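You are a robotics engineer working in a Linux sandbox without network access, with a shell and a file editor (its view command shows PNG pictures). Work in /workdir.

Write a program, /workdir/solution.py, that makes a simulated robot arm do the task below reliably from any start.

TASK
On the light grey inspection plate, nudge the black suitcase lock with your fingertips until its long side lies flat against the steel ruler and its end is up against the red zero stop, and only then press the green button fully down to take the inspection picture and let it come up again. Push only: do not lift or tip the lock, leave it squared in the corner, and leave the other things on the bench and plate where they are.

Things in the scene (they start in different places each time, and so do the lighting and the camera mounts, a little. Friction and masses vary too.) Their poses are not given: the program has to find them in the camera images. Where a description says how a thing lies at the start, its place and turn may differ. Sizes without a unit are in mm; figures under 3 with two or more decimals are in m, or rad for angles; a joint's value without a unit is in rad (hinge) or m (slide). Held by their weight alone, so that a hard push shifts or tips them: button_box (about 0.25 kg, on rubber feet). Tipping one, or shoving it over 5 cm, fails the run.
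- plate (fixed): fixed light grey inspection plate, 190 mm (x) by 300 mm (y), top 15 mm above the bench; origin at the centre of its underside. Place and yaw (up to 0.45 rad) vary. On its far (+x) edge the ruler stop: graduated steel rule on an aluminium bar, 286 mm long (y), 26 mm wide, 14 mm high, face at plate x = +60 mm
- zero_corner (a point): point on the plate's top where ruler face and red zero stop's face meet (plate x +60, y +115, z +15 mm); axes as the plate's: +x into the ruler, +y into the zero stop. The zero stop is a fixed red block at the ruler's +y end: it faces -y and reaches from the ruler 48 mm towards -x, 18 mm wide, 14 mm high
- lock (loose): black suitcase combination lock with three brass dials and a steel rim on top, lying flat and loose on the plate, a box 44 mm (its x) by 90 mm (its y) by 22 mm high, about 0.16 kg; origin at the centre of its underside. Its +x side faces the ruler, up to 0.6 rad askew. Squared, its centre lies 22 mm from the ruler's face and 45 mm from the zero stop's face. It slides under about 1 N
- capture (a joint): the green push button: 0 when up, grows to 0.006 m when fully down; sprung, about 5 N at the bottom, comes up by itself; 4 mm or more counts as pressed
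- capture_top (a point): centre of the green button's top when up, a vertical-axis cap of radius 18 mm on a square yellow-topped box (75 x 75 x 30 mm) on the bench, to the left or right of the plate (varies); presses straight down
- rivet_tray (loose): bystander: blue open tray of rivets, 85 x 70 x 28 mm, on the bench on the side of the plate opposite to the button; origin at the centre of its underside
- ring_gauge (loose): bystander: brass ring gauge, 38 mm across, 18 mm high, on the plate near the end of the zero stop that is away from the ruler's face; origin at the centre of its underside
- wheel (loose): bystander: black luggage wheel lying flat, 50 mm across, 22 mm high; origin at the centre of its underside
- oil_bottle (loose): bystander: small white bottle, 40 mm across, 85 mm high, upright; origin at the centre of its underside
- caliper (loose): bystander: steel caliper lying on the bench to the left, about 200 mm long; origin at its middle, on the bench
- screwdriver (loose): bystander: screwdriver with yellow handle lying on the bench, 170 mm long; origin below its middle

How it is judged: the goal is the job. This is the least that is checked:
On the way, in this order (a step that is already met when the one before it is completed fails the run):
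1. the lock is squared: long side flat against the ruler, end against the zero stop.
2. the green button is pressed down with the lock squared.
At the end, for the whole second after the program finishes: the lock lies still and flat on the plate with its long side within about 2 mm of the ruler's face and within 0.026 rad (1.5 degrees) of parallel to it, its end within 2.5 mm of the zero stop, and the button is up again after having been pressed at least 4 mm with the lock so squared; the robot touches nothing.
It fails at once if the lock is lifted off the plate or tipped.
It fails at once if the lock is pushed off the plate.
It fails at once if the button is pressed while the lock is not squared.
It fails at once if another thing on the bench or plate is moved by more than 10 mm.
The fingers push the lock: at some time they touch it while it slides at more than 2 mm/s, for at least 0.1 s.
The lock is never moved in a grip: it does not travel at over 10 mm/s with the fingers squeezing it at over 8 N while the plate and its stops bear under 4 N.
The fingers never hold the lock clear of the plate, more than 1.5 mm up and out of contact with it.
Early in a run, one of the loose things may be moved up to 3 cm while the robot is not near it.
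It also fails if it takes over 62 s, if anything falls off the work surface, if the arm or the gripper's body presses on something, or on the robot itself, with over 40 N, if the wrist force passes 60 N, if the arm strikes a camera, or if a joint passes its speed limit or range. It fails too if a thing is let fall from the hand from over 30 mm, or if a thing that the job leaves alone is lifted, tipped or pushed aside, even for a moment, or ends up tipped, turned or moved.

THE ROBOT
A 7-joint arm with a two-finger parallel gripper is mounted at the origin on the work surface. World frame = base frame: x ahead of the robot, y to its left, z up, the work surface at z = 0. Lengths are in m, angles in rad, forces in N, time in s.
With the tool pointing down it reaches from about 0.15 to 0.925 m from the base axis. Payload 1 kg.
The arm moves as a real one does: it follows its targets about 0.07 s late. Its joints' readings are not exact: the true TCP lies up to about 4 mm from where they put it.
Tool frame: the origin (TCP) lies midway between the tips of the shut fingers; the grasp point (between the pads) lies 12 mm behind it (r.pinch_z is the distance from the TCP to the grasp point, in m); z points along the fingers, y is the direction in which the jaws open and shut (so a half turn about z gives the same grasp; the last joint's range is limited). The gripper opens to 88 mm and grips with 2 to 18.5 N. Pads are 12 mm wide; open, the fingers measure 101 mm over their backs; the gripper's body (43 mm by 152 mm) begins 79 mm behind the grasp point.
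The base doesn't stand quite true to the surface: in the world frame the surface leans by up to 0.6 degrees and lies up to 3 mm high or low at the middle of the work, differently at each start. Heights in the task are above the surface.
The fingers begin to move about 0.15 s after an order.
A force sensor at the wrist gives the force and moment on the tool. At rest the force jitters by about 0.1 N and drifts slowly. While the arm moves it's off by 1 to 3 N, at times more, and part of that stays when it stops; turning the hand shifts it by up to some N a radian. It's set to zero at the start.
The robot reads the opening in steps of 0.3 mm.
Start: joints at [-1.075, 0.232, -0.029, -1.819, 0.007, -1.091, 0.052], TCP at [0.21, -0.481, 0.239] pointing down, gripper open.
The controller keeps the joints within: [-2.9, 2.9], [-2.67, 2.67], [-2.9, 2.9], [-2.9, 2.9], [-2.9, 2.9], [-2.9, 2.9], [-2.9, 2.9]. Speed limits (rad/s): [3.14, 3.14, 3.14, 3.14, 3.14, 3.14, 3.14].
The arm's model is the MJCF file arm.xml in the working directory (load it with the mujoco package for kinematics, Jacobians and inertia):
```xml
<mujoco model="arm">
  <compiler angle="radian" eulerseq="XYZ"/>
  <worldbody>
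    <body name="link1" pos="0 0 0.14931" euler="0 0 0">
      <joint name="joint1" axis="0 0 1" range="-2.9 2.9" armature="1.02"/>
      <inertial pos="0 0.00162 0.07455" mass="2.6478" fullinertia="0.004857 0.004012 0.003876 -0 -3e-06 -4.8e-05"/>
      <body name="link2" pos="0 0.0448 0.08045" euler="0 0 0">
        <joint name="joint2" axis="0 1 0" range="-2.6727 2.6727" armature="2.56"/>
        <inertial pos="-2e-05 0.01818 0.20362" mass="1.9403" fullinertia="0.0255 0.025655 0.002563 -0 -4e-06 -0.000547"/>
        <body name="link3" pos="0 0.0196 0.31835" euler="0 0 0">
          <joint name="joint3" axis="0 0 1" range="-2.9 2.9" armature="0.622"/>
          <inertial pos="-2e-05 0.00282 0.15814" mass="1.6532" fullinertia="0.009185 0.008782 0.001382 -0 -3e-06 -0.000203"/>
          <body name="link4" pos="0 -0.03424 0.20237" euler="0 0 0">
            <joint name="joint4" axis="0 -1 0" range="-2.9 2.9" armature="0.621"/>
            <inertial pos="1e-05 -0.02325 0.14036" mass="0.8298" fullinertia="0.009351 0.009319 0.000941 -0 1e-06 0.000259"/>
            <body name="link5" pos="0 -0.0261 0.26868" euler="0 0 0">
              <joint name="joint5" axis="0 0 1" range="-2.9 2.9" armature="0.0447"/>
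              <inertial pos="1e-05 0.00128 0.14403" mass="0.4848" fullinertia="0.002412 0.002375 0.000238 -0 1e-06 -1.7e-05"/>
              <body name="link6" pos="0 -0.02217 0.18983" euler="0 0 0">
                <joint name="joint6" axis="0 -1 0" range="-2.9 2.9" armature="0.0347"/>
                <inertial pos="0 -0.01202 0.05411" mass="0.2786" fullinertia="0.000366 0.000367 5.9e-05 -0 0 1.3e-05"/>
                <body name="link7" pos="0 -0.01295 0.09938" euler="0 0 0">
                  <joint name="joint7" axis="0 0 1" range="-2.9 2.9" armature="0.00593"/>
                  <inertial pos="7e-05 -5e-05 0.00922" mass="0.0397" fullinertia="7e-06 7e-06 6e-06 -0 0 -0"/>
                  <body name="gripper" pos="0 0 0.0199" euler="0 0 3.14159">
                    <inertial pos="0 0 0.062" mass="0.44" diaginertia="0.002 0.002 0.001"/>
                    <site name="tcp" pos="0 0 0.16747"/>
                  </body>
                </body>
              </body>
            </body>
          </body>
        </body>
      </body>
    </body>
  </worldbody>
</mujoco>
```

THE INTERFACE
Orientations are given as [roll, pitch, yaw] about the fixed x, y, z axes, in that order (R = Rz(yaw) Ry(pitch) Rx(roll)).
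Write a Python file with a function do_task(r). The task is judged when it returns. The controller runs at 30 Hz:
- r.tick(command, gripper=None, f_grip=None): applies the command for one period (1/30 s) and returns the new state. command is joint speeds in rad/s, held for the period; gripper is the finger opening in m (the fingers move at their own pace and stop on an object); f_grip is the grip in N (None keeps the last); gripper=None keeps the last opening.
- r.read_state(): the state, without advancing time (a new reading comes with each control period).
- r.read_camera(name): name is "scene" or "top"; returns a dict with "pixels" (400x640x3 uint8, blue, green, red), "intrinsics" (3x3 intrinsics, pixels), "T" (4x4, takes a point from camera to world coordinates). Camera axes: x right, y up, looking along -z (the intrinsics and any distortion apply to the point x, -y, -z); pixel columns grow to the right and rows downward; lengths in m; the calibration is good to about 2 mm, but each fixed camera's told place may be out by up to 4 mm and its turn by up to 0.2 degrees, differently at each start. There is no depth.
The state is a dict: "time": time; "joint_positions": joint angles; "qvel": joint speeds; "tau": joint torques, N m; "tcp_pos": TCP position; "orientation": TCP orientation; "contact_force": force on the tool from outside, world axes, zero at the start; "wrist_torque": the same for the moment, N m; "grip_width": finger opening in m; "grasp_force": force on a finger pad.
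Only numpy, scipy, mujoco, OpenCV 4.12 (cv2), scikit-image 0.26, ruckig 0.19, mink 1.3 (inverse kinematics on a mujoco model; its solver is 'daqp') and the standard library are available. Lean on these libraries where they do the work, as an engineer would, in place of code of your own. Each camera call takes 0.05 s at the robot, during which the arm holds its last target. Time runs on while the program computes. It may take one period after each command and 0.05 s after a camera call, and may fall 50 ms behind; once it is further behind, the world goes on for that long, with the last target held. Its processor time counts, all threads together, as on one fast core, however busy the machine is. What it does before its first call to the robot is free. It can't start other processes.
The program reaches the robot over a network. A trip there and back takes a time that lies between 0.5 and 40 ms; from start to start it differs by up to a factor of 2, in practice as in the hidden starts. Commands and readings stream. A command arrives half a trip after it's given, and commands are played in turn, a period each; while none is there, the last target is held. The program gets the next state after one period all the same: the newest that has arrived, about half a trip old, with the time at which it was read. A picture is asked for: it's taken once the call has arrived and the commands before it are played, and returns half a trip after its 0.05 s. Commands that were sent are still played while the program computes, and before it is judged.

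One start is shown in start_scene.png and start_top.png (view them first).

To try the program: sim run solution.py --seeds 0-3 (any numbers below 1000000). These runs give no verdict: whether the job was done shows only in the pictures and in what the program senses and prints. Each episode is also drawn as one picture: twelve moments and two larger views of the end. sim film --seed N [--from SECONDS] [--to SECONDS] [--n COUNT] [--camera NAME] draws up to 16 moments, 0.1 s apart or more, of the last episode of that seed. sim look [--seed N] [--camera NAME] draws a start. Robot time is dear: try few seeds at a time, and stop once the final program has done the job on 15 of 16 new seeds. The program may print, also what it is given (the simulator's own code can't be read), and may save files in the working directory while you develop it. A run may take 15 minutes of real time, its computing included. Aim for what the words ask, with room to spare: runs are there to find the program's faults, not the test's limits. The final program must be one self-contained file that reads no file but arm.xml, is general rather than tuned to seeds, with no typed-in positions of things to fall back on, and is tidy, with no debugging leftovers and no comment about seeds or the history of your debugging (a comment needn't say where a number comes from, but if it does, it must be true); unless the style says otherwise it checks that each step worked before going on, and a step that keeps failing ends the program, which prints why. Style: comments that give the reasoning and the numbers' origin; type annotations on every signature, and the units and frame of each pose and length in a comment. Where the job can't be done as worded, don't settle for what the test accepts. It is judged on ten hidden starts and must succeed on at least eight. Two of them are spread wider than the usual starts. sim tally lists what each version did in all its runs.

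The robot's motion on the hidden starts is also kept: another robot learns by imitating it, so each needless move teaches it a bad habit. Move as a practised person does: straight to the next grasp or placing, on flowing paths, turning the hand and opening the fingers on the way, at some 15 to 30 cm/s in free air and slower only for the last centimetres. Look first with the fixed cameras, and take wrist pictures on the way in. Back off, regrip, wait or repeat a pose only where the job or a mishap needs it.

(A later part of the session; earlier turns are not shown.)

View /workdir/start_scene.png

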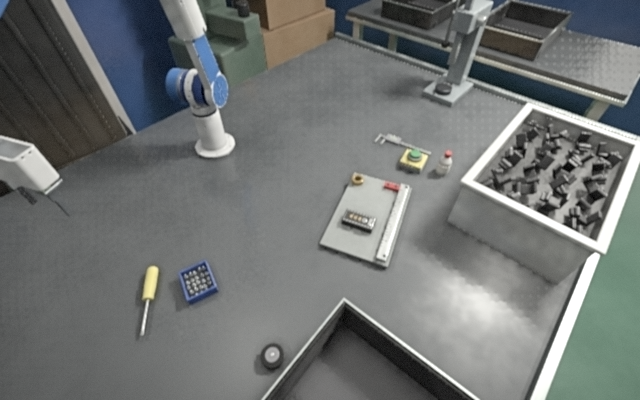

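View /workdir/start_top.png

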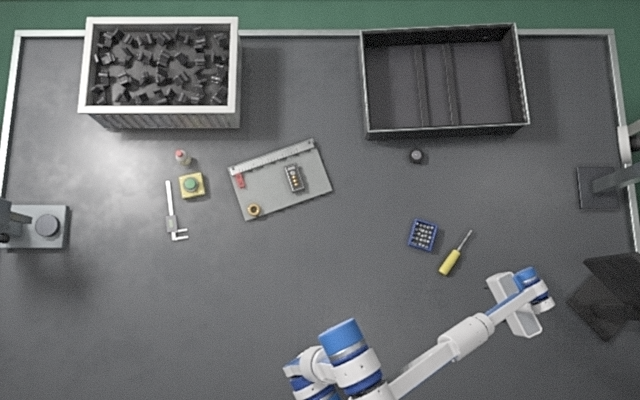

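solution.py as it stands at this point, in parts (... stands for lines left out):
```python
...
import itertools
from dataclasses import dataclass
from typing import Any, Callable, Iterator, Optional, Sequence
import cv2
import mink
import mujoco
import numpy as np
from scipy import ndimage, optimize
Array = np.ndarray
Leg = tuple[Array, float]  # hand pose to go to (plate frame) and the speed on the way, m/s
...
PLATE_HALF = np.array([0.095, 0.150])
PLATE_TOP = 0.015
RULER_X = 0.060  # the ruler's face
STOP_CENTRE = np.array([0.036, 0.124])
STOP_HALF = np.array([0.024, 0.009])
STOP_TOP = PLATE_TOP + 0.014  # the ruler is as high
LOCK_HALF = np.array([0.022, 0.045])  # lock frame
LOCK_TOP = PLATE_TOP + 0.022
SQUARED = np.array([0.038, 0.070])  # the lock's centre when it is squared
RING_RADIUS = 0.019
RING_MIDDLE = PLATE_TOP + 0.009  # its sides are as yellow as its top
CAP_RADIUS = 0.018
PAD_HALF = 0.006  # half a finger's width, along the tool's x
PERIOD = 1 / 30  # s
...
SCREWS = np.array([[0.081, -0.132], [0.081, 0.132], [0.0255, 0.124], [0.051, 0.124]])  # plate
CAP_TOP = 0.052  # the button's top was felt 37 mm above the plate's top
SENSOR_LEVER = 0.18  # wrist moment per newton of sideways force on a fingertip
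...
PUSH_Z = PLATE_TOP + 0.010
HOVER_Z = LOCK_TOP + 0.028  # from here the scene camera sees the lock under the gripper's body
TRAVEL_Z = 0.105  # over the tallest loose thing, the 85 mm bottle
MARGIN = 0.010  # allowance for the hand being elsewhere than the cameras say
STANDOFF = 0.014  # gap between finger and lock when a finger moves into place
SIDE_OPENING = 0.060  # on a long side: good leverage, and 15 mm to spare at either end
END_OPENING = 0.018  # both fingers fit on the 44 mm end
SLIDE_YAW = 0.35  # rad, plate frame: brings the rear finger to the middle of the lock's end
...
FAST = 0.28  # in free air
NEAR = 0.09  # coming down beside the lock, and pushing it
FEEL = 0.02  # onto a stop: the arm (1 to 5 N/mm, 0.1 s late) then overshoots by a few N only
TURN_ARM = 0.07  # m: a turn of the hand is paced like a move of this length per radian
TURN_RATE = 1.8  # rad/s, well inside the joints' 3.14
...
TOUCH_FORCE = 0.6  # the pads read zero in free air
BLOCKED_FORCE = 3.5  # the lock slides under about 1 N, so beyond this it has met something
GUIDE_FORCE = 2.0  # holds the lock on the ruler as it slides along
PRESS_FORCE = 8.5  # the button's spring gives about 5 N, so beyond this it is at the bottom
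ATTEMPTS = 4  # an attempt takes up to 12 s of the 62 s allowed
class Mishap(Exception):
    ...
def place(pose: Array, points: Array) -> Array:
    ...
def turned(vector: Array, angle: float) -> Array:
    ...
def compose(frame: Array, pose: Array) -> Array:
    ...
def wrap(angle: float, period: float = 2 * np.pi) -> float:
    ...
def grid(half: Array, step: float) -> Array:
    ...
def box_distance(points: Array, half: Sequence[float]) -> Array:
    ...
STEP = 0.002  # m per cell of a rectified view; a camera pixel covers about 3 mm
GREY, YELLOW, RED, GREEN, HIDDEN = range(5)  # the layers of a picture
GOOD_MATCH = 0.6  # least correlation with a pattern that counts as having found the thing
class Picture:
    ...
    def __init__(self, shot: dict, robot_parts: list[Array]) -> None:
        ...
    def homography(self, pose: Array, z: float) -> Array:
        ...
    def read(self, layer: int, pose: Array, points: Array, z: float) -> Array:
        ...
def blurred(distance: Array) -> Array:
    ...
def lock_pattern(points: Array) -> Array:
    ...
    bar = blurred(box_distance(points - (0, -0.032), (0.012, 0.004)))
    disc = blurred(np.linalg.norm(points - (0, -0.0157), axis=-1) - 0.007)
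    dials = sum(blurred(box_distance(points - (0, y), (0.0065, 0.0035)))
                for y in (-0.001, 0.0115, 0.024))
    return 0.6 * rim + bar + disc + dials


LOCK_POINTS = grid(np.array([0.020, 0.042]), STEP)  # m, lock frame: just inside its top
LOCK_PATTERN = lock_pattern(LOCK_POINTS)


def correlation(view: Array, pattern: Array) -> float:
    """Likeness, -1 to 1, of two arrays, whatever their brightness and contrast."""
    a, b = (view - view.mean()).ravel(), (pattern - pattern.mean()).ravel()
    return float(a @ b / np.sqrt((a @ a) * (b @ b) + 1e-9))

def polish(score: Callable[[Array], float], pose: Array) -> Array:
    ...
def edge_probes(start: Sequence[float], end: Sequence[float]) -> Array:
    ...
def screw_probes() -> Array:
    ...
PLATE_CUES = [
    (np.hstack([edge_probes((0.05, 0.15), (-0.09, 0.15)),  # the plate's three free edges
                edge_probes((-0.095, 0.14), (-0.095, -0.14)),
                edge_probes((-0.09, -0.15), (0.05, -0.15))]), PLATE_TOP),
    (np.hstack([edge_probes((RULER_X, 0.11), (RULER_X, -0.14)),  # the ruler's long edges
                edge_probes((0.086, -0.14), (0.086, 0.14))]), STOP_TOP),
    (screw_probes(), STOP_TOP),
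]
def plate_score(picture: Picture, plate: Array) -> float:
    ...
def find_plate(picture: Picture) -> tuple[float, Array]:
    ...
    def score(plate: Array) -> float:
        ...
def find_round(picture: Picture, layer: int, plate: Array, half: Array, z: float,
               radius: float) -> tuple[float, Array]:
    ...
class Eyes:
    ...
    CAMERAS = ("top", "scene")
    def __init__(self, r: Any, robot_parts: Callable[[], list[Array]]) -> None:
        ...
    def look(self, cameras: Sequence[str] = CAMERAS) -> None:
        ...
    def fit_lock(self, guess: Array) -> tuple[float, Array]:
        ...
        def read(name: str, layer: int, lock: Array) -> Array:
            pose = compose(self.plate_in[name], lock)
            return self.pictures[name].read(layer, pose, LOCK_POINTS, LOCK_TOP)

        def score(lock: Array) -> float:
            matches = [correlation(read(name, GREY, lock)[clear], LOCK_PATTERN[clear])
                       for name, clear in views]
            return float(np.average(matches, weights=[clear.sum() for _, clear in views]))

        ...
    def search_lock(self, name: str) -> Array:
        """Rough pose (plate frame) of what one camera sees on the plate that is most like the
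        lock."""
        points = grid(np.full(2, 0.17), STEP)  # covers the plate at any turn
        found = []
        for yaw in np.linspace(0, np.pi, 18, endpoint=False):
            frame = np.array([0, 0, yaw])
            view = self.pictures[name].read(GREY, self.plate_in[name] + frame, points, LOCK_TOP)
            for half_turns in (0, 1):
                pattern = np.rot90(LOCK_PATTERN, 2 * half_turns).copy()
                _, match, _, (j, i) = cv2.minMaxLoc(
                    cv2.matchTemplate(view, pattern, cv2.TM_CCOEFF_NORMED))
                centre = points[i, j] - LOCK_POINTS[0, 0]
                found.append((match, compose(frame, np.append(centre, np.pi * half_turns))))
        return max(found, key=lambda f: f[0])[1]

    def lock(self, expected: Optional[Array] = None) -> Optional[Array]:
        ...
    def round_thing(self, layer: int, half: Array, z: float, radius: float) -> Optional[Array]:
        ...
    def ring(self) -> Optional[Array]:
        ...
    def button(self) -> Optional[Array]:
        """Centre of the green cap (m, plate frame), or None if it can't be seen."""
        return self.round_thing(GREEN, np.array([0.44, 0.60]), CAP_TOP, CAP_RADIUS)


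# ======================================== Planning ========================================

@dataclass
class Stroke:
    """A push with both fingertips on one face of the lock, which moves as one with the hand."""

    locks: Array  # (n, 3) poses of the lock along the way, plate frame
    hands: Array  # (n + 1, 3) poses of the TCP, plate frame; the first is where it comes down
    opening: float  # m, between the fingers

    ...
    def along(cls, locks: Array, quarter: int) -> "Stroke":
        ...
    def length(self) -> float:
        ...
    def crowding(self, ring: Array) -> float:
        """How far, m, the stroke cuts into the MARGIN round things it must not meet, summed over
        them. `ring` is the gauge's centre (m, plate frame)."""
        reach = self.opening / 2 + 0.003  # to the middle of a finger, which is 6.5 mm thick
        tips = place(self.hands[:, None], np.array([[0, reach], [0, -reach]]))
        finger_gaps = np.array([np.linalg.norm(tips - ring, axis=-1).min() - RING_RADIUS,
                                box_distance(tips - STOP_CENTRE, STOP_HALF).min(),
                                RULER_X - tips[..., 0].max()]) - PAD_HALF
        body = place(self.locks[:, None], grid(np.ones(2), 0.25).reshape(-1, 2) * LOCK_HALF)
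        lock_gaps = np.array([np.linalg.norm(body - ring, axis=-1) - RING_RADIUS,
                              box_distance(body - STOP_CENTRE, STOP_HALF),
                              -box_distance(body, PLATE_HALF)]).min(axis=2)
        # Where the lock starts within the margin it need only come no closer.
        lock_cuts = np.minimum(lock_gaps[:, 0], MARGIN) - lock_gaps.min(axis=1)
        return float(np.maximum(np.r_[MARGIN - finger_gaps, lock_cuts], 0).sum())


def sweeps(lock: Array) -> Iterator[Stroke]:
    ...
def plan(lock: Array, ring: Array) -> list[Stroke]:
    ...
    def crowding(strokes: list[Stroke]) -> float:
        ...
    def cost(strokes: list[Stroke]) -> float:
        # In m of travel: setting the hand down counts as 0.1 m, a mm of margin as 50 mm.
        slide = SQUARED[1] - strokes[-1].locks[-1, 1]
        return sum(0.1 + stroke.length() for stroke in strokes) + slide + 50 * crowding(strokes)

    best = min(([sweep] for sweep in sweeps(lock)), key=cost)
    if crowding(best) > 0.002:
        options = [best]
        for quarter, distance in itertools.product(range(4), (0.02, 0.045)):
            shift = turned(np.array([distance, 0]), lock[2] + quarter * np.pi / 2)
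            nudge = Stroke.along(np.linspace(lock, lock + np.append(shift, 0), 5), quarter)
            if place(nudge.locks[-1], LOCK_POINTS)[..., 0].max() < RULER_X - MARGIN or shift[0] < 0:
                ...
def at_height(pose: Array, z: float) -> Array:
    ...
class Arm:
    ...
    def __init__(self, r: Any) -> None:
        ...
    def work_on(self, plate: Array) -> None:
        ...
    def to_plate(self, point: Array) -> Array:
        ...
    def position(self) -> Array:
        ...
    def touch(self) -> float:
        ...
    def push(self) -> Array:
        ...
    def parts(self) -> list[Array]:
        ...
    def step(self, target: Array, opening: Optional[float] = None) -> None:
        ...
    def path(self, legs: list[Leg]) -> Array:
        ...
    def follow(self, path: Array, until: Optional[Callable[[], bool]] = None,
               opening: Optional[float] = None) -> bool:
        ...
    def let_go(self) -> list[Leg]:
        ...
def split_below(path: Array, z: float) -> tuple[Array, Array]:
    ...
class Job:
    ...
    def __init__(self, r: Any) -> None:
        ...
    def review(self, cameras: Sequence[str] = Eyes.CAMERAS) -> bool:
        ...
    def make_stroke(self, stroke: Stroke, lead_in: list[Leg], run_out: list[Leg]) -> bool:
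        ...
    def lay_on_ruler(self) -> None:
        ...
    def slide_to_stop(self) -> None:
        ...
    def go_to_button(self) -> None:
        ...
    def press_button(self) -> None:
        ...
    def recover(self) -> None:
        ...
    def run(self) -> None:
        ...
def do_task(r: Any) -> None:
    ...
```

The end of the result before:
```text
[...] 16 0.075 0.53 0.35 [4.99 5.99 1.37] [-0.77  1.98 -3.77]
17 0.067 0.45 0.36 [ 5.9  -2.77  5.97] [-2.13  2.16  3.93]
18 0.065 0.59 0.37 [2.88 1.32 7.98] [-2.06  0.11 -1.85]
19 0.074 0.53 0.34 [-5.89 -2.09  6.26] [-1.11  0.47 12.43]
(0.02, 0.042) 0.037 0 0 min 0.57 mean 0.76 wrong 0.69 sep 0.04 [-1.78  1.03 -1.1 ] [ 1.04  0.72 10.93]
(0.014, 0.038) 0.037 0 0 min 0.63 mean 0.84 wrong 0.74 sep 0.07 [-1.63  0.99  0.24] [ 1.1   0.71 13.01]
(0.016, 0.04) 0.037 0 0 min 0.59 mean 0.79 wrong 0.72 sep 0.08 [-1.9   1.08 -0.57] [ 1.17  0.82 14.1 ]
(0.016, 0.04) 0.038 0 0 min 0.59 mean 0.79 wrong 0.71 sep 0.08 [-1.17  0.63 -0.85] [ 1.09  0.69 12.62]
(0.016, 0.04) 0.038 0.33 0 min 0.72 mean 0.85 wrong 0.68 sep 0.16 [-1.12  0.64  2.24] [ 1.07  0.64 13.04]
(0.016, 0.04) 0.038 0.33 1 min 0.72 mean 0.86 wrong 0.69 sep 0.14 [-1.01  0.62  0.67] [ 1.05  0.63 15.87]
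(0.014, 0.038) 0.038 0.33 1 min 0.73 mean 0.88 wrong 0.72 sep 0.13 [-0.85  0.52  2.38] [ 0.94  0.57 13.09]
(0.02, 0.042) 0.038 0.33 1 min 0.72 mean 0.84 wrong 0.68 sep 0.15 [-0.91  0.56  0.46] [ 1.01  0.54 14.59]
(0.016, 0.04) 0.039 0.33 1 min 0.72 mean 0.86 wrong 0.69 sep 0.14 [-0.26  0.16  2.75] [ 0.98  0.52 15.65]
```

```bash
cd /workdir; python - <<'E'
s=open('solution.py').read()
def rep(a,b):
    global s
    assert a in s,a
    s=s.replace(a,b)
rep('''LOCK_POINTS = grid(np.array([0.020, 0.042]), STEP)  # m, lock frame: just inside its top
LOCK_PATTERN = lock_pattern(LOCK_POINTS)
''','''LOCK_POINTS = grid(np.array([0.016, 0.040]), STEP)  # m, lock frame: short of the glinting rim
LOCK_PATTERN = lock_pattern(LOCK_POINTS)
# Colour is blurred more than brightness, so the three brass dials make one yellow smear.
LOCK_BRASS = blurred(box_distance(LOCK_POINTS - (0, 0.0115), (0.0075, 0.018)) / 2.5)
PATTERN_Z = LOCK_TOP + 0.0015  # m: about where the two cameras' views of the pattern agree
''')
rep("LOCK_POINTS, LOCK_TOP)","LOCK_POINTS, PATTERN_Z)");rep("points, LOCK_TOP)","points, PATTERN_Z)")
rep('''[correlation(read(name, GREY, lock)[clear], LOCK_PATTERN[clear])
''','''[2 / 3 * correlation(read(name, GREY, lock)[clear], LOCK_PATTERN[clear])
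                       + 1 / 3 * correlation(read(name, YELLOW, lock)[clear], LOCK_BRASS[clear])
''')
rep("place(nudge.locks[-1], LOCK_POINTS)[..., 0]","place(nudge.locks[-1], LOCK_BODY)[:, 0]")
rep("place(self.locks[:, None], grid(np.ones(2), 0.25).reshape(-1, 2) * LOCK_HALF)","place(self.locks[:, None], LOCK_BODY)")
rep("@dataclass\n","LOCK_BODY = grid(np.ones(2), 0.25).reshape(-1, 2) * LOCK_HALF  # m, lock frame: fills its outline\n\n\n@dataclass\n")
open('solution.py','w').write(s)
E
cat > fake.py <<'E'
"""Own stand-in for the pushing mechanics: springy hand, true lock pose + noise in place of vision."""
import os; os.environ['OMP_NUM_THREADS']='1';os.environ['OPENBLAS_NUM_THREADS']='1'
import numpy as np, mujoco, sys, io, contextlib, solution as S
from multiprocessing import Pool
AM=mujoco.MjModel.from_xml_path('arm.xml')
class R:
    def __init__(s,seed):
        g=s.g=np.random.default_rng(seed);U=g.uniform
        s.plate=np.array([U(.44,.68),U(-.14,.18),U(-.55,.55)])
        s.err=np.r_[np.clip(g.normal(0,.0033,2),-.009,.009),g.normal(0,.004)]
        while 1:
            s.ring=np.array([U(-.075,-.045),U(.1,.13)]);l=np.array([U(-.052,-.005),U(-.08,.06),U(-np.pi,np.pi)])
            l2=l.copy();r2=s.ring.copy();u=U()
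            if u<.5: l2[:2]+=S.turned(np.array([U(.015,.03),0]),U(0,7))
            elif u<.65: r2+=S.turned(np.array([U(.015,.03),0]),U(-1.6,0))
            ok=True
            for q,rr in((l,s.ring),(l2,r2)):
                b=S.place(q,S.LOCK_BODY)
                ok&=b[:,0].max()<.057 and b[:,0].min()>-.1 and np.linalg.norm(b-rr,axis=1).min()>.03 and S.box_distance(b-S.STOP_CENTRE,S.STOP_HALF).min()>.004
            if ok:break
        s.l0=l2;s.l2=l2;s.r2=r2;s.mu=mu=(U(.35,.85),U(.3,1.),U(.8,1.5));dz=np.clip(g.normal(0,.003),-.007,.007)
        s.m=m=mujoco.MjModel.from_xml_string(f'''<mujoco><compiler angle="radian"/><option timestep="0.00208333" cone="elliptic" impratio="5" integrator="implicitfast"/><default><geom solref=".006 1" friction="{mu[0]}"/></default><worldbody>
<geom type="plane" size="1 1 1"/><geom type="box" size=".095 .15 .0075" pos="0 0 .0075"/>
<geom type="box" size=".013 .143 .007" pos=".073 0 .022" friction="{mu[1]}"/><geom type="box" size=".024 .009 .007" pos=".036 .124 .022" friction="{mu[1]}"/>
<body name="lock" pos="{l[0]} {l[1]} .026" euler="0 0 {l[2]}"><freejoint/><geom type="box" size=".022 .045 .011" mass="{U(.12,.21)}"/></body>
<body name="ring" pos="{s.ring[0]} {s.ring[1]} .024"><freejoint/><geom type="cylinder" size=".019 .009" mass=".1"/></body>
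<body name="hand" pos="0 0 {dz}" gravcomp="1"><inertial pos="0 0 0" mass="1.5" diaginertia=".01 .01 .01"/>
<joint type="slide" axis="1 0 0" damping="130"/><joint type="slide" axis="0 1 0" damping="70"/><joint type="slide" axis="0 0 1" damping="220"/><joint axis="0 0 1" damping=".8"/>
<geom name="a" type="box" size=".006 .003 .04" pos="0 .033 .04" friction="{mu[2]}"/><geom name="b" type="box" size=".006 .003 .04" pos="0 -.033 .04" friction="{mu[2]}"/></body></worldbody></mujoco>''')
        m.opt.disableflags|=mujoco.mjtDisableBit.mjDSBL_MIDPHASE
        s.d=mujoco.MjData(m);s.ad=mujoco.MjData(AM);s.q=np.array([-1.075,0.232,-0.029,-1.819,0.007,-1.091,0.052]);s.w=s.wt=.088
        s.T=[s.fk()]*2;s.d.qpos[14:]=s.T[0];s.peak=s.tilt=s.rmove=s.qmax=s.vmax=0;s.log=[];mujoco.mj_forward(m,s.d);s.st=s.state()
    def fk(s):
        s.ad.qpos[:]=s.q;mujoco.mj_kinematics(AM,s.ad);p=s.ad.site_xpos[0];M=s.ad.site_xmat[0]
        return np.r_[S.turned(p[:2]-s.plate[:2],-s.plate[2]),p[2],np.arctan2(M[3],M[0])-s.plate[2]]
    def state(s):
        d=s.d;F=np.zeros(3);N=0;f=np.zeros(6)
        for i,c in enumerate(d.contact):
            if max(c.geom)>=6:
                mujoco.mj_contactForce(s.m,d,i,f);N+=f[0];F+=(1 if c.geom[1]>=6 else -1)*c.frame.reshape(3,3).T@f[:3]
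        h=d.qpos[14:];N+=s.btn();s.peak=max(s.peak,np.linalg.norm(F));s.log.append(np.r_[d.time,h*1000,F,s.lock()*1000]);Fw=S.turned(F[:2],s.plate[2])+s.g.normal(0,.15,2)
        return dict(time=d.time,joint_positions=s.q.copy(),tcp_pos=np.r_[S.place(s.plate,h[:2]),h[2]],orientation=[np.pi,0,h[3]+s.plate[2]],wrist_torque=np.array([Fw[1],-Fw[0],0])*.18,grasp_force=N/2,grip_width=s.w,contact_force=np.r_[Fw,F[2]+s.btn()])
    def btn(s):
        h=s.d.qpos[14:];x=.052-h[2]
        return 1+x*660+max(x-.006,0)*5e4 if x>0 and h[1]<-.25 else 0
    def lock(s): M=s.d.xmat[1];return np.r_[s.d.qpos[:2],np.arctan2(M[3],M[0])]
    def read_state(s): return s.st
    def tick(s,v,gripper=None,f_grip=None):
        d=s.d;s.q+=v/30;s.qmax=max(s.qmax,abs(s.q).max());s.vmax=max(s.vmax,abs(v).max());t=s.fk();t[3]=s.T[-1][3]+S.wrap(t[3]-s.T[-1][3]);s.T.append(t)
        if gripper is not None:s.wt=gripper
        s.w+=np.clip(s.wt-s.w,-.004,.004);s.m.geom_pos[6,1]=s.w/2+.003;s.m.geom_pos[7,1]=-s.w/2-.003
        if d.time>1 and s.l2 is not None: d.qpos[:2]=s.l2[:2];d.qpos[7:9]=s.ring=s.r2;s.l2=None
        for k in range(16):
            d.qfrc_applied[12:]=(s.T[-3]+(s.T[-2]-s.T[-3])*k/15-d.qpos[14:])*[2800,1300,4500,15];d.qfrc_applied[14]+=s.btn();mujoco.mj_step(s.m,d)
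        s.tilt=max(s.tilt,np.arccos(min(1,d.xmat[1][8])));s.rmove=max(s.rmove,np.linalg.norm(d.qpos[7:9]-s.ring));s.st=s.state();return s.st
class Eyes:
    CAMERAS=('top','scene')
    def __init__(s,r,p): s.r=r;s.plate=r.plate+r.err
    def look(s,c=CAMERAS):
        for _ in range(2*len(c)): s.r.tick(np.zeros(7))
    def lock(s,e=None): return s.r.lock()+s.r.g.normal(0,1,3)*[.0004,.0004,.005]
    def ring(s): return s.r.d.qpos[7:9].copy()
    def button(s): return np.array([-.05,-.3])
S.Eyes=Eyes
def run(seed):
    r=R(seed);o=io.StringIO()
    with contextlib.redirect_stdout(o): S.do_task(r)
    l=r.lock();res=np.r_[(S.SQUARED-l[:2])*1000,abs(S.wrap(l[2],np.pi))*57.3,r.peak,r.tilt*57.3,r.rmove*1000,r.d.time,r.qmax,r.vmax]
    return seed,res,o.getvalue(),(r.l0*[1000,1000,1],r.r2*1000,np.array(r.mu),r.err*1000),np.array(r.log)
if __name__=='__main__':
    np.set_printoptions(precision=2,suppress=True,linewidth=200,threshold=10**6)
    if len(sys.argv)==2: x=run(int(sys.argv[1]));print(x[4][60::2]);print(x[:4]);sys.exit()
    O=Pool(4).map(run,range(int(sys.argv[1]),int(sys.argv[2])));n=0
    for seed,res,o,info,_ in O:
        if 'Attempt' in o or 'Stopped' in o or res[0]>1 or res[1]>1 or res[2]>.7 or res[4]>3 or res[5]>.5 or res[7]>2.85: n+=1;print(seed,res,*info,'\n   ',o[:300].replace('\n',' | '))
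    A=np.array([o[1] for o in O]);print('gapx gapy deg peakN tilt ring time qmax vmax; flagged',n,'stopped',sum('Stopped' in o[2] for o in O));print(np.percentile(A,[50,95,100],axis=0))
E
time python fake.py 0 200
```

```text
0 [ 2.23 15.28  0.89 12.03  0.4   0.   13.87  2.06  1.43] [ 0.65 57.4   1.98] [-56.8  121.88] [0.71 0.42 1.4 ] [ 0.35 -1.77  1.45] 
    Attempt 1: the ruler was not felt where it should be. | Attempt 2: the ruler was not felt where it should be. | Attempt 3: the lock is not flat on the ruler. | Attempt 4: the zero stop was not felt where it should be. | Stopped: all 4 attempts went wrong. | 
1 [ 56.63 115.26  53.77   8.06   0.1    0.    11.     2.19   1.32] [-26.17 -76.14   1.59] [-31.35 105.65] [0.5  0.62 0.89] [-4.3   2.99  1.79] 
    Attempt 1: the ruler was not felt where it should be. | Attempt 2: the ruler was not felt where it should be. | Attempt 3: the ruler was not felt where it should be. | Attempt 4: the ruler was not felt where it should be. | Stopped: all 4 attempts went wrong. | 
2 [ 9.88 50.42  0.2  11.75  0.19  0.   11.83  2.22  0.87] [-39.66  -9.44   0.39] [-69.36 101.65] [0.56 0.74 1.48] [-8.06  5.94  4.58] 
    Attempt 1: the ruler was not felt where it should be. | Attempt 2: the ruler was not felt where it should be. | Attempt 3: the lock is not flat on the ruler. | Attempt 4: the lock is not flat on the ruler. | Stopped: all 4 attempts went wrong. | 
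3 [  5.54 148.62   0.06  20.14   0.25   0.    11.03   2.2    1.31] [-17.47 -64.09  -0.68] [-43.69  91.62] [0.72 0.97 1.  ] [-1.87 -1.49 -0.86] 
    Attempt 1: the ruler was not felt where it should be. | Attempt 2: the lock is not flat on the ruler. | Attempt 3: the lock is not flat on the ruler. | Attempt 4: the lock is not flat on the ruler. | Stopped: all 4 attempts went wrong. | 
4 [  6.9  102.52   0.04  20.12   0.41   0.    11.7    2.03   1.37] [  4.51 -18.64   2.53] [-50.94 105.24] [0.84 0.56 1.48] [ 2.18 -5.42 -0.02] 
    Attempt 1: the ruler was not felt where it should be. | Attempt 2: the ruler was not felt where it should be. | Attempt 3: the lock is not flat on the ruler. | Attempt 4: the lock is not flat on the ruler. | Stopped: all 4 attempts went wrong. | 
5 [53.47 27.36 33.58 23.83  0.29  0.   11.53  2.09  1.31] [-41.1   11.1    1.11] [-48.07 125.33] [0.79 0.34 1.28] [1.39 3.75 0.44] 
    Attempt 1: the ruler was not felt where it should be. | Attempt 2: the ruler was not felt where it should be. | Attempt 3: the ruler was not felt where it should be. | Attempt 4: the ruler was not felt where it should be. | Stopped: all 4 attempts went wrong. | 
6 [ 0.01 96.21  0.01 12.79  0.23  0.   13.6   2.14  1.37] [-33.74 -32.52   2.2 ] [-50.19 123.56] [0.44 0.65 1.33] [-0.46  3.35  5.41] 
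    Attempt 1: the ruler was not felt where it should be. | Attempt 2: the ruler was not felt where it should be. | Attempt 3: the ruler was not felt where it should be. | Attempt 4: the zero stop was not felt where it should be. | Stopped: all 4 attempts went wrong. | 
7 [ 30.11 121.23   5.26  20.23   0.3    0.    12.27   2.16   1.39] [-33.35 -14.    -1.24] [-74.84 124.64] [0.6  0.69 1.5 ] [-2.94 -1.5  -3.97] 
    Attempt 1: the ruler was not felt where it should be. | Attempt 2: the ruler was not felt where it should be. | Attempt 3: the ruler was not felt where it should be. | Attempt 4: the ruler was not felt where it should be. | Stopped: all 4 attempts went wrong. | 
8 [55.86 42.12 36.91 27.96  0.59  0.   16.83  2.34  1.89] [-43.2    4.42  -1.63] [-61.86 111.18] [0.76 0.6  0.98] [-1.16 -7.63 -0.76] 
    Attempt 1: the lock did not come to where it can be swept to the ruler. | Attempt 2: the ruler was not felt where it should be. | Attempt 3: the ruler was not felt where it should be. | Attempt 4: the ruler was not felt where it should be. | Stopped: all 4 attempts went wrong. | 
9 [18.12 87.7   0.66 19.29  0.17  0.   11.13  2.03  0.56] [-37.29 -25.6   -0.09] [-49.19 127.55] [0.84 0.85 1.02] [ 2.17  3.77 -1.81] 
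    Attempt 1: the ruler was not felt where it should be. | Attempt 2: the ruler was not felt where it should be. | Attempt 3: the ruler was not felt where it should be. | Attempt 4: the ruler was not felt where it should be. | Stopped: all 4 attempts went wrong. | 
10 [24.8  63.36 14.53 18.99  0.27  0.   11.43  2.04  1.4 ] [-19.43  33.95   2.04] [-54.33 125.25] [0.76 0.95 0.9 ] [ 0.88 -0.82  0.51] 
    Attempt 1: the ruler was not felt where it should be. | Attempt 2: the ruler was not felt where it should be. | Attempt 3: the ruler was not felt where it should be. | Attempt 4: the ruler was not felt where it should be. | Stopped: all 4 attempts went wrong. | 
11 [ 0.    0.    0.   26.06  0.11  0.   15.5   2.27  1.58] [-7.43  7.06 -0.82] [-62.92  81.03] [0.42 0.85 1.27] [-1.68 -0.98 -2.11] 
    Attempt 1: the finger did not get behind the lock's end. | Lock squared: 0.3 mm from the ruler, -0.2 mm from the zero stop, -0.0 degrees askew. | Button pressed 6.5 mm with 9.0 N, and released. | 
12 [16.88 59.44 17.21 25.92  0.4   0.   13.3   2.38  1.74] [-6.4  58.28 -1.52] [-62.49 113.61] [0.81 0.92 0.85] [ 2.39  5.34 -4.82] 
    Attempt 1: the ruler was not felt where it should be. | Attempt 2: the ruler was not felt where it should be. | Attempt 3: the ruler was not felt where it should be. | Attempt 4: the ruler was not felt where it should be. | Stopped: all 4 attempts went wrong. | 
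13 [ 5.89 80.54  0.07 15.13  0.17  0.   12.    2.08  0.6 ] [-39.19 -31.94   0.11] [-72.53 113.15] [0.47 0.84 1.49] [0.23 4.35 1.54] 
    Attempt 1: the ruler was not felt where it should be. | Attempt 2: the ruler was not felt where it should be. | Attempt 3: the ruler was not felt where it should be. | Attempt 4: the lock is not flat on the ruler. | Stopped: all 4 attempts went wrong. | 
14 [26.09 30.77 29.25 13.61  0.22  0.   14.63  2.05  1.9 ] [-19.52 -22.21   1.55] [-52.13 121.49] [0.55 0.66 0.96] [-9.   -1.17  4.99] 
    Attempt 1: the ruler was not felt where it should be. | Attempt 2: the ruler was not felt where it should be. | Attempt 3: the ruler was not felt where it should be. | Attempt 4: the ruler was not felt where it should be. | Stopped: all 4 attempts went wrong. | 
15 [ 9.15 51.89  0.13 12.28  0.18  0.   12.63  2.16  1.4 ] [-30.52  56.63   1.77] [-53.44 110.36] [0.63 0.96 0.81] [-3.09  1.3  -2.1 ] 
    Attempt 1: the ruler was not felt where it should be. | Attempt 2: the ruler was not felt where it should be. | Attempt 3: the lock is not flat on the ruler. | Attempt 4: the lock is not flat on the ruler. | Stopped: all 4 attempts went wrong. | 
16 [ 44.19 115.22  34.48  15.1    0.18   0.    18.33   2.57   2.02] [-49.92  32.34  -1.98] [-48.76 125.62] [0.43 0.78 1.47] [ 3.4   6.   -1.54] 
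    Attempt 1: the ruler was not felt where it should be. | Attempt 2: the ruler was not felt where it should be. | Attempt 3: the ruler was not felt where it should be. | Attempt 4: the ruler was not felt where it should be. | Stopped: all 4 attempts went wrong. | 
17 [ 0.02  0.01  0.03 15.84  0.11  0.   18.93  1.96  1.42] [-24.39 -57.65   0.65] [-56.66 122.09] [0.37 0.7  1.23] [-4.16 -6.25  0.07] 
    Attempt 1: the lock is not flat on the ruler. | Attempt 2: the zero stop was not felt where it should be. | Lock squared: -0.3 mm from the ruler, 0.5 mm from the zero stop, 0.0 degrees askew. | Button pressed 6.5 mm with 9.0 N, and released. | 
18 [66.15 92.96 84.67 23.76  0.23  0.   17.23  2.27  1.99] [-29.66 -62.86  -1.17] [-55.67 117.31] [0.8  0.92 1.46] [-3.66  6.65  3.7 ] 
    Attempt 1: the ruler was not felt where it should be. | Attempt 2: the ruler was not felt where it should be. | Attempt 3: the ruler was not felt where it should be. | Attempt 4: the ruler was not felt where it should be. | Stopped: all 4 attempts went wrong. | 
19 [13.42 52.18  0.38 11.25  0.14  0.   11.63  2.24  1.19] [-31.65 -18.13   0.92] [-53.59 118.6 ] [0.37 0.36 1.33] [-2.04  2.22 -5.8 ] 
    Attempt 1: the ruler was not felt where it should be. | Attempt 2: the ruler was not felt where it should be. | Attempt 3: the ruler was not felt where it should be. | Attempt 4: the ruler was not felt where it should be. | Stopped: all 4 attempts went wrong. | 
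20 [ 0.04  0.02  0.04 17.77  0.13  0.   21.27  2.24  1.63] [-2.37 -7.59  0.88] [-72.03 129.59] [0.38 0.87 1.37] [ 1.05  1.37 -1.96] 
    Attempt 1: the ruler was not felt where it should be. | Attempt 2: the zero stop was not felt where it should be. | Attempt 3: the zero stop was not felt where it should be. | Lock squared: -0.4 mm from the ruler, 0.0 mm from the zero stop, -0.4 degrees askew. | Button pressed 6.5 mm with 9.0 N, and release
21 [ 22.86 131.82  20.98  29.53   0.74   0.    12.13   2.07   1.43] [-6.96 14.64 -1.9 ] [-62.3  103.37] [0.85 0.45 1.4 ] [ 5.57 -0.16 -3.2 ] 
    Attempt 1: the ruler was not felt where it should be. | Attempt 2: the ruler was not felt where it should be. | Attempt 3: the ruler was not felt where it should be. | Attempt 4: the ruler was not felt where it should be. | Stopped: all 4 attempts went wrong. | 
22 [  0.13 111.55   0.12  12.75   0.24   0.    15.87   2.16   1.61] [-32.22 -65.55  -0.82] [-68.51 123.91] [0.54 0.43 0.85] [-2.05  4.78 -6.41] 
    Attempt 1: the ruler was not felt where it should be. | Attempt 2: the lock is not flat on the ruler. | Attempt 3: the zero stop was not felt where it should be. | Attempt 4: the zero stop was not felt where it should be. | Stopped: all 4 attempts went wrong. | 
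23 [ 0.    0.    0.   19.02  0.18  0.   19.6   2.13  1.2 ] [-34.26 -14.76  -0.53] [-68.95 106.54] [0.5  0.57 1.18] [-7.65  1.42 -8.51] 
    Attempt 1: the ruler was not felt where it should be. | Attempt 2: the lock is not flat on the ruler. | Attempt 3: the lock is not flat on the ruler. | Lock squared: -0.2 mm from the ruler, -0.2 mm from the zero stop, 0.1 degrees askew. | Button pressed 6.5 mm with 9.0 N, and released. | 
24 [ 0.    0.    0.   11.07  0.22  0.   18.27  2.26  1.97] [-37.55  43.29  -1.11] [-47.55 117.93] [0.44 0.45 0.9 ] [-0.62 -1.12 -0.91] 
    Attempt 1: the zero stop was not felt where it should be. | Lock squared: -0.1 mm from the ruler, -0.5 mm from the zero stop, 0.7 degrees askew. | Button pressed 6.5 mm with 9.0 N, and released. | 
25 [59.52 80.63 58.03 10.46  0.2   0.   15.8   2.33  1.89] [-46.3  -48.39   1.68] [-45.27 123.61] [0.53 0.85 0.9 ] [-7.51  0.06  3.71] 
    Attempt 1: the lock did not come to where it can be swept to the ruler. | Attempt 2: the ruler was not felt where it should be. | Attempt 3: the ruler was not felt where it should be. | Attempt 4: the ruler was not felt where it should be. | Stopped: all 4 attempts went wrong. | 
26 [ 0.04  0.02  0.04 10.41  0.12  0.   17.73  2.16  1.19] [-51.82 -69.42   0.04] [-55.97 105.08] [0.45 0.48 1.19] [ 5.16  4.39 -1.72] 
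    Attempt 1: the ruler was not felt where it should be. | Attempt 2: the ruler was not felt where it should be. | Attempt 3: the ruler was not felt where it should be. | Lock squared: 0.3 mm from the ruler, -0.3 mm from the zero stop, 0.2 degrees askew. | Button pressed 6.5 mm with 9.0 N, and released. | 
27 [ 0.09 14.37  0.07 17.94  0.19  0.   14.37  2.1   1.92] [-10.38  53.93  -0.61] [-74.7  105.97] [0.5  0.55 1.33] [-3.57  2.86 -0.67] 
    Attempt 1: the ruler was not felt where it should be. | Attempt 2: the ruler was not felt where it should be. | Attempt 3: the lock is not flat on the ruler. | Attempt 4: the zero stop was not felt where it should be. | Stopped: all 4 attempts went wrong. | 
28 [28.06 68.69  7.79 20.67  0.33  0.   11.83  2.15  1.37] [-26.97  29.92  -1.07] [-48.72 128.53] [0.76 0.35 1.47] [-1.73  0.96  3.71] 
    Attempt 1: the ruler was not felt where it should be. | Attempt 2: the ruler was not felt where it should be. | Attempt 3: the ruler was not felt where it should be. | Attempt 4: the ruler was not felt where it should be. | Stopped: all 4 attempts went wrong. | 
29 [ 26.75 137.34  15.36  24.39   0.56   0.    17.27   2.32   2.11] [-50.9  -46.65   1.81] [-34.17 104.85] [0.67 0.43 1.39] [-0.55  0.21 -0.9 ] 
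    Attempt 1: the ruler was not felt where it should be. | Attempt 2: the ruler was not felt where it should be. | Attempt 3: the lock did not come to where it can be swept to the ruler. | Attempt 4: the ruler was not felt where it should be. | Stopped: all 4 attempts went wrong. | 
30 [ 0.04 83.69  0.05 17.08  0.3   0.   14.3   2.2   1.45] [-33.26   2.82  -1.57] [-49.18  79.68] [0.59 0.84 1.23] [-0.7  -0.95  9.45] 
    Attempt 1: the ruler was not felt where it should be. | Attempt 2: the ruler was not felt where it should be. | Attempt 3: the lock is not flat on the ruler. | Attempt 4: the zero stop was not felt where it should be. | Stopped: all 4 attempts went wrong. | 
31 [ 3.94 81.55  0.27 22.66  0.24  0.   12.57  1.91  1.25] [ -6.   -37.7    0.57] [-73.46 105.3 ] [0.7  0.45 1.1 ] [-3.21  2.53  1.02] 
    Attempt 1: the ruler was not felt where it should be. | Attempt 2: the ruler was not felt where it should be. | Attempt 3: the lock is not flat on the ruler. | Attempt 4: the zero stop was not felt where it should be. | Stopped: all 4 attempts went wrong. | 
32 [ 0.45 76.15  0.26 14.82  0.19  0.   13.43  2.24  1.48] [-12.99 -15.64  -1.15] [-22.21 116.81] [0.55 0.69 1.09] [ 2.15 -2.15 -7.32] 
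    Attempt 1: the ruler was not felt where it should be. | Attempt 2: the ruler was not felt where it should be. | Attempt 3: the lock is not flat on the ruler. | Attempt 4: the zero stop was not felt where it should be. | Stopped: all 4 attempts went wrong. | 
33 [  0.66 101.6    0.74  18.1    0.28   0.    15.77   2.07   1.41] [  4.18 -66.98   0.16] [-74.54 123.18] [0.82 0.51 1.45] [ 0.14 -5.18  4.01] 
    Attempt 1: the lock is not flat on the ruler. | Attempt 2: the lock is not flat on the ruler. | Attempt 3: the zero stop was not felt where it should be. | Attempt 4: the zero stop was not felt where it should be. | Stopped: all 4 attempts went wrong. | 
34 [19.92 35.53  1.4  24.48  0.24  0.   14.6   2.87  1.7 ] [-27.51  54.98   2.58] [-48.58 126.99] [0.73 0.43 1.41] [ 1.59  2.12 -0.83] 
    Attempt 1: the ruler was not felt where it should be. | Attempt 2: the ruler was not felt where it should be. | Attempt 3: the ruler was not felt where it should be. | Attempt 4: the ruler was not felt where it should be. | Stopped: all 4 attempts went wrong. | 
36 [  0.02 103.25   0.02  10.79   0.22   0.    17.93   2.16   2.05] [-16.4  -53.76  -1.08] [-58.94 126.26] [0.46 0.5  0.94] [-0.78  3.69  0.53] 
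    Attempt 1: the ruler was not felt where it should be. | Attempt 2: the zero stop was not felt where it should be. | Attempt 3: the zero stop was not felt where it should be. | Attempt 4: the zero stop was not felt where it should be. | Stopped: all 4 attempts went wrong. | 
37 [  9.8  144.3    0.1   19.12   0.17   0.    15.37   2.14   2.  ] [-43.37 -64.84   2.19] [-45.58 101.93] [0.47 0.39 1.3 ] [2.17 3.15 2.1 ] 
    Attempt 1: the ruler was not felt where it should be. | Attempt 2: the ruler was not felt where it should be. | Attempt 3: the ruler was not felt where it should be. | Attempt 4: the lock is not flat on the ruler. | Stopped: all 4 attempts went wrong. | 
38 [39.46 81.94 16.32 13.5   0.13  0.   10.93  2.06  1.21] [-31.96 -38.19  -2.29] [-49.95 114.9 ] [0.55 0.67 1.08] [0.45 0.89 3.49] 
< truncated lines 76-318 >
...mpts went wrong. | 
162 [ 0.03  0.    0.01  8.5   0.15  0.   17.1   2.26  1.49] [-23.21   2.54  -1.84] [-67.76 106.37] [0.44 0.99 0.83] [-4.22  0.34  3.59] 
    Attempt 1: the ruler was not felt where it should be. | Attempt 2: the ruler was not felt where it should be. | Attempt 3: the ruler was not felt where it should be. | Lock squared: -0.8 mm from the ruler, -0.1 mm from the zero stop, 0.1 degrees askew. | Button pressed 6.5 mm with 9.0 N, and released. | 
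163 [ 21.53 111.73   8.5   16.97   0.26   0.    11.97   1.99   1.42] [-23.71  28.87  -1.95] [-61.96 110.  ] [0.55 0.52 0.86] [ 1.18  7.87 -0.36] 
    Attempt 1: the ruler was not felt where it should be. | Attempt 2: the ruler was not felt where it should be. | Attempt 3: the ruler was not felt where it should be. | Attempt 4: the ruler was not felt where it should be. | Stopped: all 4 attempts went wrong. | 
164 [ 0.03  0.01  0.03 19.81  0.13  0.   17.17  2.31  1.62] [-47.19 -70.19  -2.18] [-58.97 100.95] [0.35 0.9  1.26] [ 2.69  1.89 -4.72] 
    Attempt 1: the ruler was not felt where it should be. | Attempt 2: the zero stop was not felt where it should be. | Lock squared: -0.0 mm from the ruler, 0.5 mm from the zero stop, 0.5 degrees askew. | Button pressed 6.5 mm with 9.0 N, and released. | 
165 [28.4  19.44 12.41 17.93  0.36  0.   21.13  2.31  1.98] [-5.12 54.07  0.83] [-71.62 129.52] [0.69 0.68 1.36] [-2.55  4.08 -2.01] 
    Attempt 1: the lock did not come to where it can be swept to the ruler. | Attempt 2: the ruler was not felt where it should be. | Attempt 3: the ruler was not felt where it should be. | Attempt 4: the ruler was not felt where it should be. | Stopped: all 4 attempts went wrong. | 
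166 [ 0.   23.71  0.   16.1   0.22  0.   16.93  2.1   1.97] [-36.15  51.17  -1.02] [-61.95 104.47] [0.59 0.79 1.46] [-1.3   0.94 -2.6 ] 
    Attempt 1: the ruler was not felt where it should be. | Attempt 2: the ruler was not felt where it should be. | Attempt 3: the lock is not flat on the ruler. | Attempt 4: the zero stop was not felt where it should be. | Stopped: all 4 attempts went wrong. | 
167 [ 4.84 60.63  2.16 18.87  0.32  0.   11.3   2.2   1.48] [ -8.77 -37.15   1.31] [-60.29 101.17] [0.62 0.48 1.13] [ 2.97 -2.15  0.15] 
    Attempt 1: the ruler was not felt where it should be. | Attempt 2: the ruler was not felt where it should be. | Attempt 3: the ruler was not felt where it should be. | Attempt 4: the lock is not flat on the ruler. | Stopped: all 4 attempts went wrong. | 
168 [ 0.04  0.02  0.04 10.83  0.15  0.   17.6   2.17  1.26] [-47.19 -20.55   2.15] [-72.21 114.77] [0.37 0.4  0.95] [-2.29  2.64  1.83] 
    Attempt 1: the ruler was not felt where it should be. | Attempt 2: the ruler was not felt where it should be. | Attempt 3: the ruler was not felt where it should be. | Lock squared: -0.3 mm from the ruler, 0.0 mm from the zero stop, 0.1 degrees askew. | Button pressed 6.5 mm with 9.0 N, and released. | 
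169 [ 31.86 144.25   5.71  10.7    0.16   0.    11.27   2.18   1.1 ] [-41.6  -60.03   2.58] [-51.51 121.46] [0.5  0.83 1.43] [3.48 0.87 2.16] 
    Attempt 1: the ruler was not felt where it should be. | Attempt 2: the ruler was not felt where it should be. | Attempt 3: the ruler was not felt where it should be. | Attempt 4: the ruler was not felt where it should be. | Stopped: all 4 attempts went wrong. | 
170 [-0.   26.57  0.    7.76  0.12  0.   13.53  2.17  1.18] [-40.49  40.12   2.48] [-73.34 119.77] [0.37 0.6  0.89] [9.   4.98 0.68] 
    Attempt 1: the ruler was not felt where it should be. | Attempt 2: the ruler was not felt where it should be. | Attempt 3: the ruler was not felt where it should be. | Attempt 4: the zero stop was not felt where it should be. | Stopped: all 4 attempts went wrong. | 
171 [ 18.44 123.51  19.07  18.46   0.24   0.    11.9    2.26   1.48] [-10.02   4.04  -1.7 ] [-63.21 113.33] [0.62 0.51 0.94] [0.83 4.7  1.25] 
    Attempt 1: the ruler was not felt where it should be. | Attempt 2: the ruler was not felt where it should be. | Attempt 3: the ruler was not felt where it should be. | Attempt 4: the ruler was not felt where it should be. | Stopped: all 4 attempts went wrong. | 
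172 [50.18 30.06 88.26 23.84  0.    1.97 10.6   2.29  0.87] [-12.18  39.94  -1.54] [-52.17 102.69] [0.8  0.77 1.15] [-2.37  5.45 -4.14] 
    Attempt 1: the ruler was not felt where it should be. | Attempt 2: the ruler was not felt where it should be. | Attempt 3: the ruler was not felt where it should be. | Attempt 4: the ruler was not felt where it should be. | Stopped: all 4 attempts went wrong. | 
173 [43.53  8.65 26.22 22.28  0.09  2.03 12.17  2.28  1.99] [-10.2   52.47   2.68] [-51.18 106.71] [0.79 0.38 1.11] [-5.89 -4.35 -0.56] 
    Attempt 1: a finger came down on something. | Attempt 2: a finger came down on something. | Attempt 3: a finger came down on something. | Attempt 4: a finger came down on something. | Stopped: all 4 attempts went wrong. | 
175 [43.51 51.54 11.11 23.17  0.39  0.   11.4   2.15  1.38] [-40.21 -34.54   1.34] [-50.84 106.8 ] [0.81 0.91 1.46] [-1.33  8.32  1.69] 
    Attempt 1: the ruler was not felt where it should be. | Attempt 2: the ruler was not felt where it should be. | Attempt 3: the ruler was not felt where it should be. | Attempt 4: the ruler was not felt where it should be. | Stopped: all 4 attempts went wrong. | 
176 [21.21 60.92 15.7  28.82  0.31  0.   18.7   2.01  2.01] [-42.01  17.44  -0.84] [-47.41  87.78] [0.83 0.98 1.29] [  5.51  -1.95 -10.84] 
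    Attempt 1: the lock did not come to where it can be swept to the ruler. | Attempt 2: the ruler was not felt where it should be. | Attempt 3: the ruler was not felt where it should be. | Attempt 4: the ruler was not felt where it should be. | Stopped: all 4 attempts went wrong. | 
177 [30.71 34.05  0.09 28.04  0.31  0.   11.33  2.16  0.62] [-56.21  21.53  -3.01] [-51.34 127.22] [0.84 0.62 1.  ] [-0.34  2.88 -0.78] 
    Attempt 1: the ruler was not felt where it should be. | Attempt 2: the ruler was not felt where it should be. | Attempt 3: the ruler was not felt where it should be. | Attempt 4: the ruler was not felt where it should be. | Stopped: all 4 attempts went wrong. | 
178 [ 0.04 22.38  0.05 15.93  0.22  0.   16.63  2.07  1.94] [-46.18 -45.85   1.56] [-50.89 122.21] [0.47 0.96 1.09] [-0.25  1.45 -4.08] 
    Attempt 1: the ruler was not felt where it should be. | Attempt 2: the ruler was not felt where it should be. | Attempt 3: the ruler was not felt where it should be. | Attempt 4: the zero stop was not felt where it should be. | Stopped: all 4 attempts went wrong. | 
179 [ 3.19 79.98  0.49 22.68  0.35  0.   14.1   2.09  1.14] [-17.05 -35.64   3.08] [-72.57 121.35] [0.66 0.6  0.95] [ 0.16 -5.07  0.87] 
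    Attempt 1: the ruler was not felt where it should be. | Attempt 2: the lock is not flat on the ruler. | Attempt 3: the lock is not flat on the ruler. | Attempt 4: the zero stop was not felt where it should be. | Stopped: all 4 attempts went wrong. | 
180 [ 0.15 96.96  0.03 21.77  0.34  0.   14.8   2.1   1.48] [  5.64 -64.07   0.61] [-66.08 128.86] [0.77 0.53 0.92] [ 2.89 -2.3  -1.83] 
    Attempt 1: the ruler was not felt where it should be. | Attempt 2: the ruler was not felt where it should be. | Attempt 3: the zero stop was not felt where it should be. | Attempt 4: the zero stop was not felt where it should be. | Stopped: all 4 attempts went wrong. | 
181 [17.08 78.92  0.14 16.09  0.14  0.   11.6   2.09  0.89] [-34.9  -32.88   0.47] [-52.   113.75] [0.57 0.93 1.41] [-6.88 -0.54  3.44] 
    Attempt 1: the ruler was not felt where it should be. | Attempt 2: the ruler was not felt where it should be. | Attempt 3: the ruler was not felt where it should be. | Attempt 4: the lock is not flat on the ruler. | Stopped: all 4 attempts went wrong. | 
182 [ 5.45 29.47  0.19 12.3   0.21  0.   11.07  2.19  1.44] [-23.13   3.03   1.21] [-45.81 115.17] [0.57 0.32 0.86] [ 1.81 -2.27  2.86] 
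    Attempt 1: the ruler was not felt where it should be. | Attempt 2: the ruler was not felt where it should be. | Attempt 3: the ruler was not felt where it should be. | Attempt 4: the lock is not flat on the ruler. | Stopped: all 4 attempts went wrong. | 
183 [ 5.15 82.24  0.71 30.8   0.28  0.   11.73  2.11  1.15] [-7.29  2.98  2.64] [-49.23 110.87] [0.8  0.33 1.07] [ 4.3  -1.15 -7.88] 
    Attempt 1: the ruler was not felt where it should be. | Attempt 2: the ruler was not felt where it should be. | Attempt 3: the ruler was not felt where it should be. | Attempt 4: the lock is not flat on the ruler. | Stopped: all 4 attempts went wrong. | 
184 [ 0.03  0.    0.01 15.62  0.18  0.   20.63  2.42  2.01] [-41.01  19.27   0.99] [-58.9   97.26] [0.5  0.7  1.33] [-1.    1.42  7.42] 
    Attempt 1: the lock did not come to where it can be swept to the ruler. | Attempt 2: the ruler was not felt where it should be. | Lock squared: -0.5 mm from the ruler, 0.1 mm from the zero stop, 0.6 degrees askew. | Button pressed 6.5 mm with 9.0 N, and released. | 
185 [28.42 47.26 22.32 30.08  0.42  0.   11.5   2.18  1.45] [-11.28 -19.55  -1.7 ] [-74.26 109.14] [0.81 0.46 1.3 ] [-0.43 -3.65 -1.3 ] 
    Attempt 1: the ruler was not felt where it should be. | Attempt 2: the ruler was not felt where it should be. | Attempt 3: the ruler was not felt where it should be. | Attempt 4: the ruler was not felt where it should be. | Stopped: all 4 attempts went wrong. | 
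187 [  9.25 114.17  11.09   9.15   0.14   0.    11.17   2.11   1.46] [ -0.09 -78.29   1.14] [-54.49 104.55] [0.44 0.8  1.16] [-1.96 -2.58  0.83] 
    Attempt 1: the ruler was not felt where it should be. | Attempt 2: the ruler was not felt where it should be. | Attempt 3: the ruler was not felt where it should be. | Attempt 4: the lock is not flat on the ruler. | Stopped: all 4 attempts went wrong. | 
188 [ 9.83 77.63 12.95 19.8   0.19  0.   11.33  2.31  1.46] [-2.45 18.49 -0.9 ] [-54.52 108.82] [0.68 0.59 0.97] [5.09 5.9  0.87] 
    Attempt 1: the ruler was not felt where it should be. | Attempt 2: the ruler was not felt where it should be. | Attempt 3: the ruler was not felt where it should be. | Attempt 4: the ruler was not felt where it should be. | Stopped: all 4 attempts went wrong. | 
189 [ 2.17  0.07  0.19 15.15  0.12  0.   15.53  2.1   1.89] [ 4.08 61.74  2.87] [-73.33 101.69] [0.68 0.57 0.84] [-2.1  -0.62 -1.85] 
    Attempt 1: the ruler was not felt where it should be. | Attempt 2: the lock is not flat on the ruler. | Lock squared: 1.8 mm from the ruler, 0.1 mm from the zero stop, -0.0 degrees askew. | Button pressed 6.5 mm with 9.0 N, and released. | 
190 [ 9.06 82.31  0.09 20.54  0.32  0.   11.33  1.95  1.42] [ -0.85 -29.32  -2.44] [-56.34 128.94] [0.72 0.35 1.28] [-2.78 -4.07  0.42] 
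    Attempt 1: the ruler was not felt where it should be. | Attempt 2: the ruler was not felt where it should be. | Attempt 3: the lock is not flat on the ruler. | Attempt 4: the lock is not flat on the ruler. | Stopped: all 4 attempts went wrong. | 
191 [45.42 52.9   2.32 21.97  0.11  0.   11.57  2.12  0.71] [-45.96  -0.76   0.42] [-66.27 123.01] [0.65 0.99 1.29] [-1.71  2.95 -4.37] 
    Attempt 1: the ruler was not felt where it should be. | Attempt 2: the ruler was not felt where it should be. | Attempt 3: the ruler was not felt where it should be. | Attempt 4: the ruler was not felt where it should be. | Stopped: all 4 attempts went wrong. | 
192 [43.31 46.57 26.83 14.64  0.19  0.   12.97  2.22  1.97] [-27.88 -26.28   1.65] [-66.98 119.13] [0.52 0.34 1.28] [-5.07  5.6   1.77] 
    Attempt 1: the ruler was not felt where it should be. | Attempt 2: the ruler was not felt where it should be. | Attempt 3: the ruler was not felt where it should be. | Attempt 4: the ruler was not felt where it should be. | Stopped: all 4 attempts went wrong. | 
193 [ 0.01  0.    0.01 19.    0.17  0.   17.17  2.14  1.27] [-24.39  28.58   2.44] [-60.5 114.5] [0.42 0.7  1.07] [ 0.35 -1.57  3.76] 
    Attempt 1: the ruler was not felt where it should be. | Attempt 2: the ruler was not felt where it should be. | Attempt 3: the ruler was not felt where it should be. | Lock squared: -0.4 mm from the ruler, 0.5 mm from the zero stop, -0.4 degrees askew. | Button pressed 6.5 mm with 9.0 N, and released. | 
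194 [ 0.    0.    0.   14.41  0.25  0.   21.67  2.11  1.6 ] [-13.49 -40.48   2.98] [-65.91 109.19] [0.5  0.9  1.18] [2.75 3.63 5.86] 
    Attempt 1: the ruler was not felt where it should be. | Attempt 2: the zero stop was not felt where it should be. | Attempt 3: the zero stop was not felt where it should be. | Lock squared: -0.4 mm from the ruler, 0.5 mm from the zero stop, -0.6 degrees askew. | Button pressed 6.5 mm with 9.0 N, and release
195 [ 27.16 107.16   7.04  23.22   0.29   0.    10.87   2.28   1.34] [-18.56 -19.15  -0.82] [-70.02 119.46] [0.74 0.68 1.21] [-1.76 -4.13  3.01] 
    Attempt 1: the ruler was not felt where it should be. | Attempt 2: the ruler was not felt where it should be. | Attempt 3: the ruler was not felt where it should be. | Attempt 4: the ruler was not felt where it should be. | Stopped: all 4 attempts went wrong. | 
196 [11.69 75.86  0.05 10.14  0.14  0.   11.13  2.01  0.64] [-14.45 -17.29  -2.97] [-56.86 119.68] [0.54 0.76 1.26] [-2.47 -5.49  0.93] 
    Attempt 1: the ruler was not felt where it should be. | Attempt 2: the ruler was not felt where it should be. | Attempt 3: the ruler was not felt where it should be. | Attempt 4: the lock is not flat on the ruler. | Stopped: all 4 attempts went wrong. | 
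197 [ 10.95 114.69   0.09  26.67   0.27   0.    11.53   2.01   1.22] [-14.6  -61.59   0.6 ] [-28.6  117.19] [0.69 0.85 0.96] [-3.98  2.26 -0.28] 
    Attempt 1: the ruler was not felt where it should be. | Attempt 2: the ruler was not felt where it should be. | Attempt 3: the ruler was not felt where it should be. | Attempt 4: the lock is not flat on the ruler. | Stopped: all 4 attempts went wrong. | 
198 [ 0.01 78.75  0.01 19.94  0.18  0.   16.5   2.16  1.57] [-17.8  -71.82  -3.1 ] [-58.89 105.77] [0.51 0.78 0.9 ] [-5.24  1.21  0.69] 
    Attempt 1: the ruler was not felt where it should be. | Attempt 2: the lock is not flat on the ruler. | Attempt 3: the zero stop was not felt where it should be. | Attempt 4: the zero stop was not felt where it should be. | Stopped: all 4 attempts went wrong. | 
199 [ 0.18 83.27  0.11 15.03  0.22  0.   13.43  2.15  1.2 ] [-35.36 -37.82   2.9 ] [-67.29 102.09] [0.43 0.98 1.38] [-0.11 -1.56 -3.32] 
    Attempt 1: the ruler was not felt where it should be. | Attempt 2: the ruler was not felt where it should be. | Attempt 3: the lock is not flat on the ruler. | Attempt 4: the zero stop was not felt where it should be. | Stopped: all 4 attempts went wrong. | 
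gapx gapy deg peakN tilt ring time qmax vmax; flagged 195 stopped 154
[[  7.69  62.44   0.16  17.74   0.22   0.    12.82   2.15   1.4 ]
 [ 49.51 132.1   36.97  28.08   0.51   0.    20.64   2.34   1.99]
 [ 66.15 157.93  88.26  37.3    6.39   2.03  26.47   2.87   2.11]]

real	0m25.648s
user	1m34.698s
sys	0m0.288s
```

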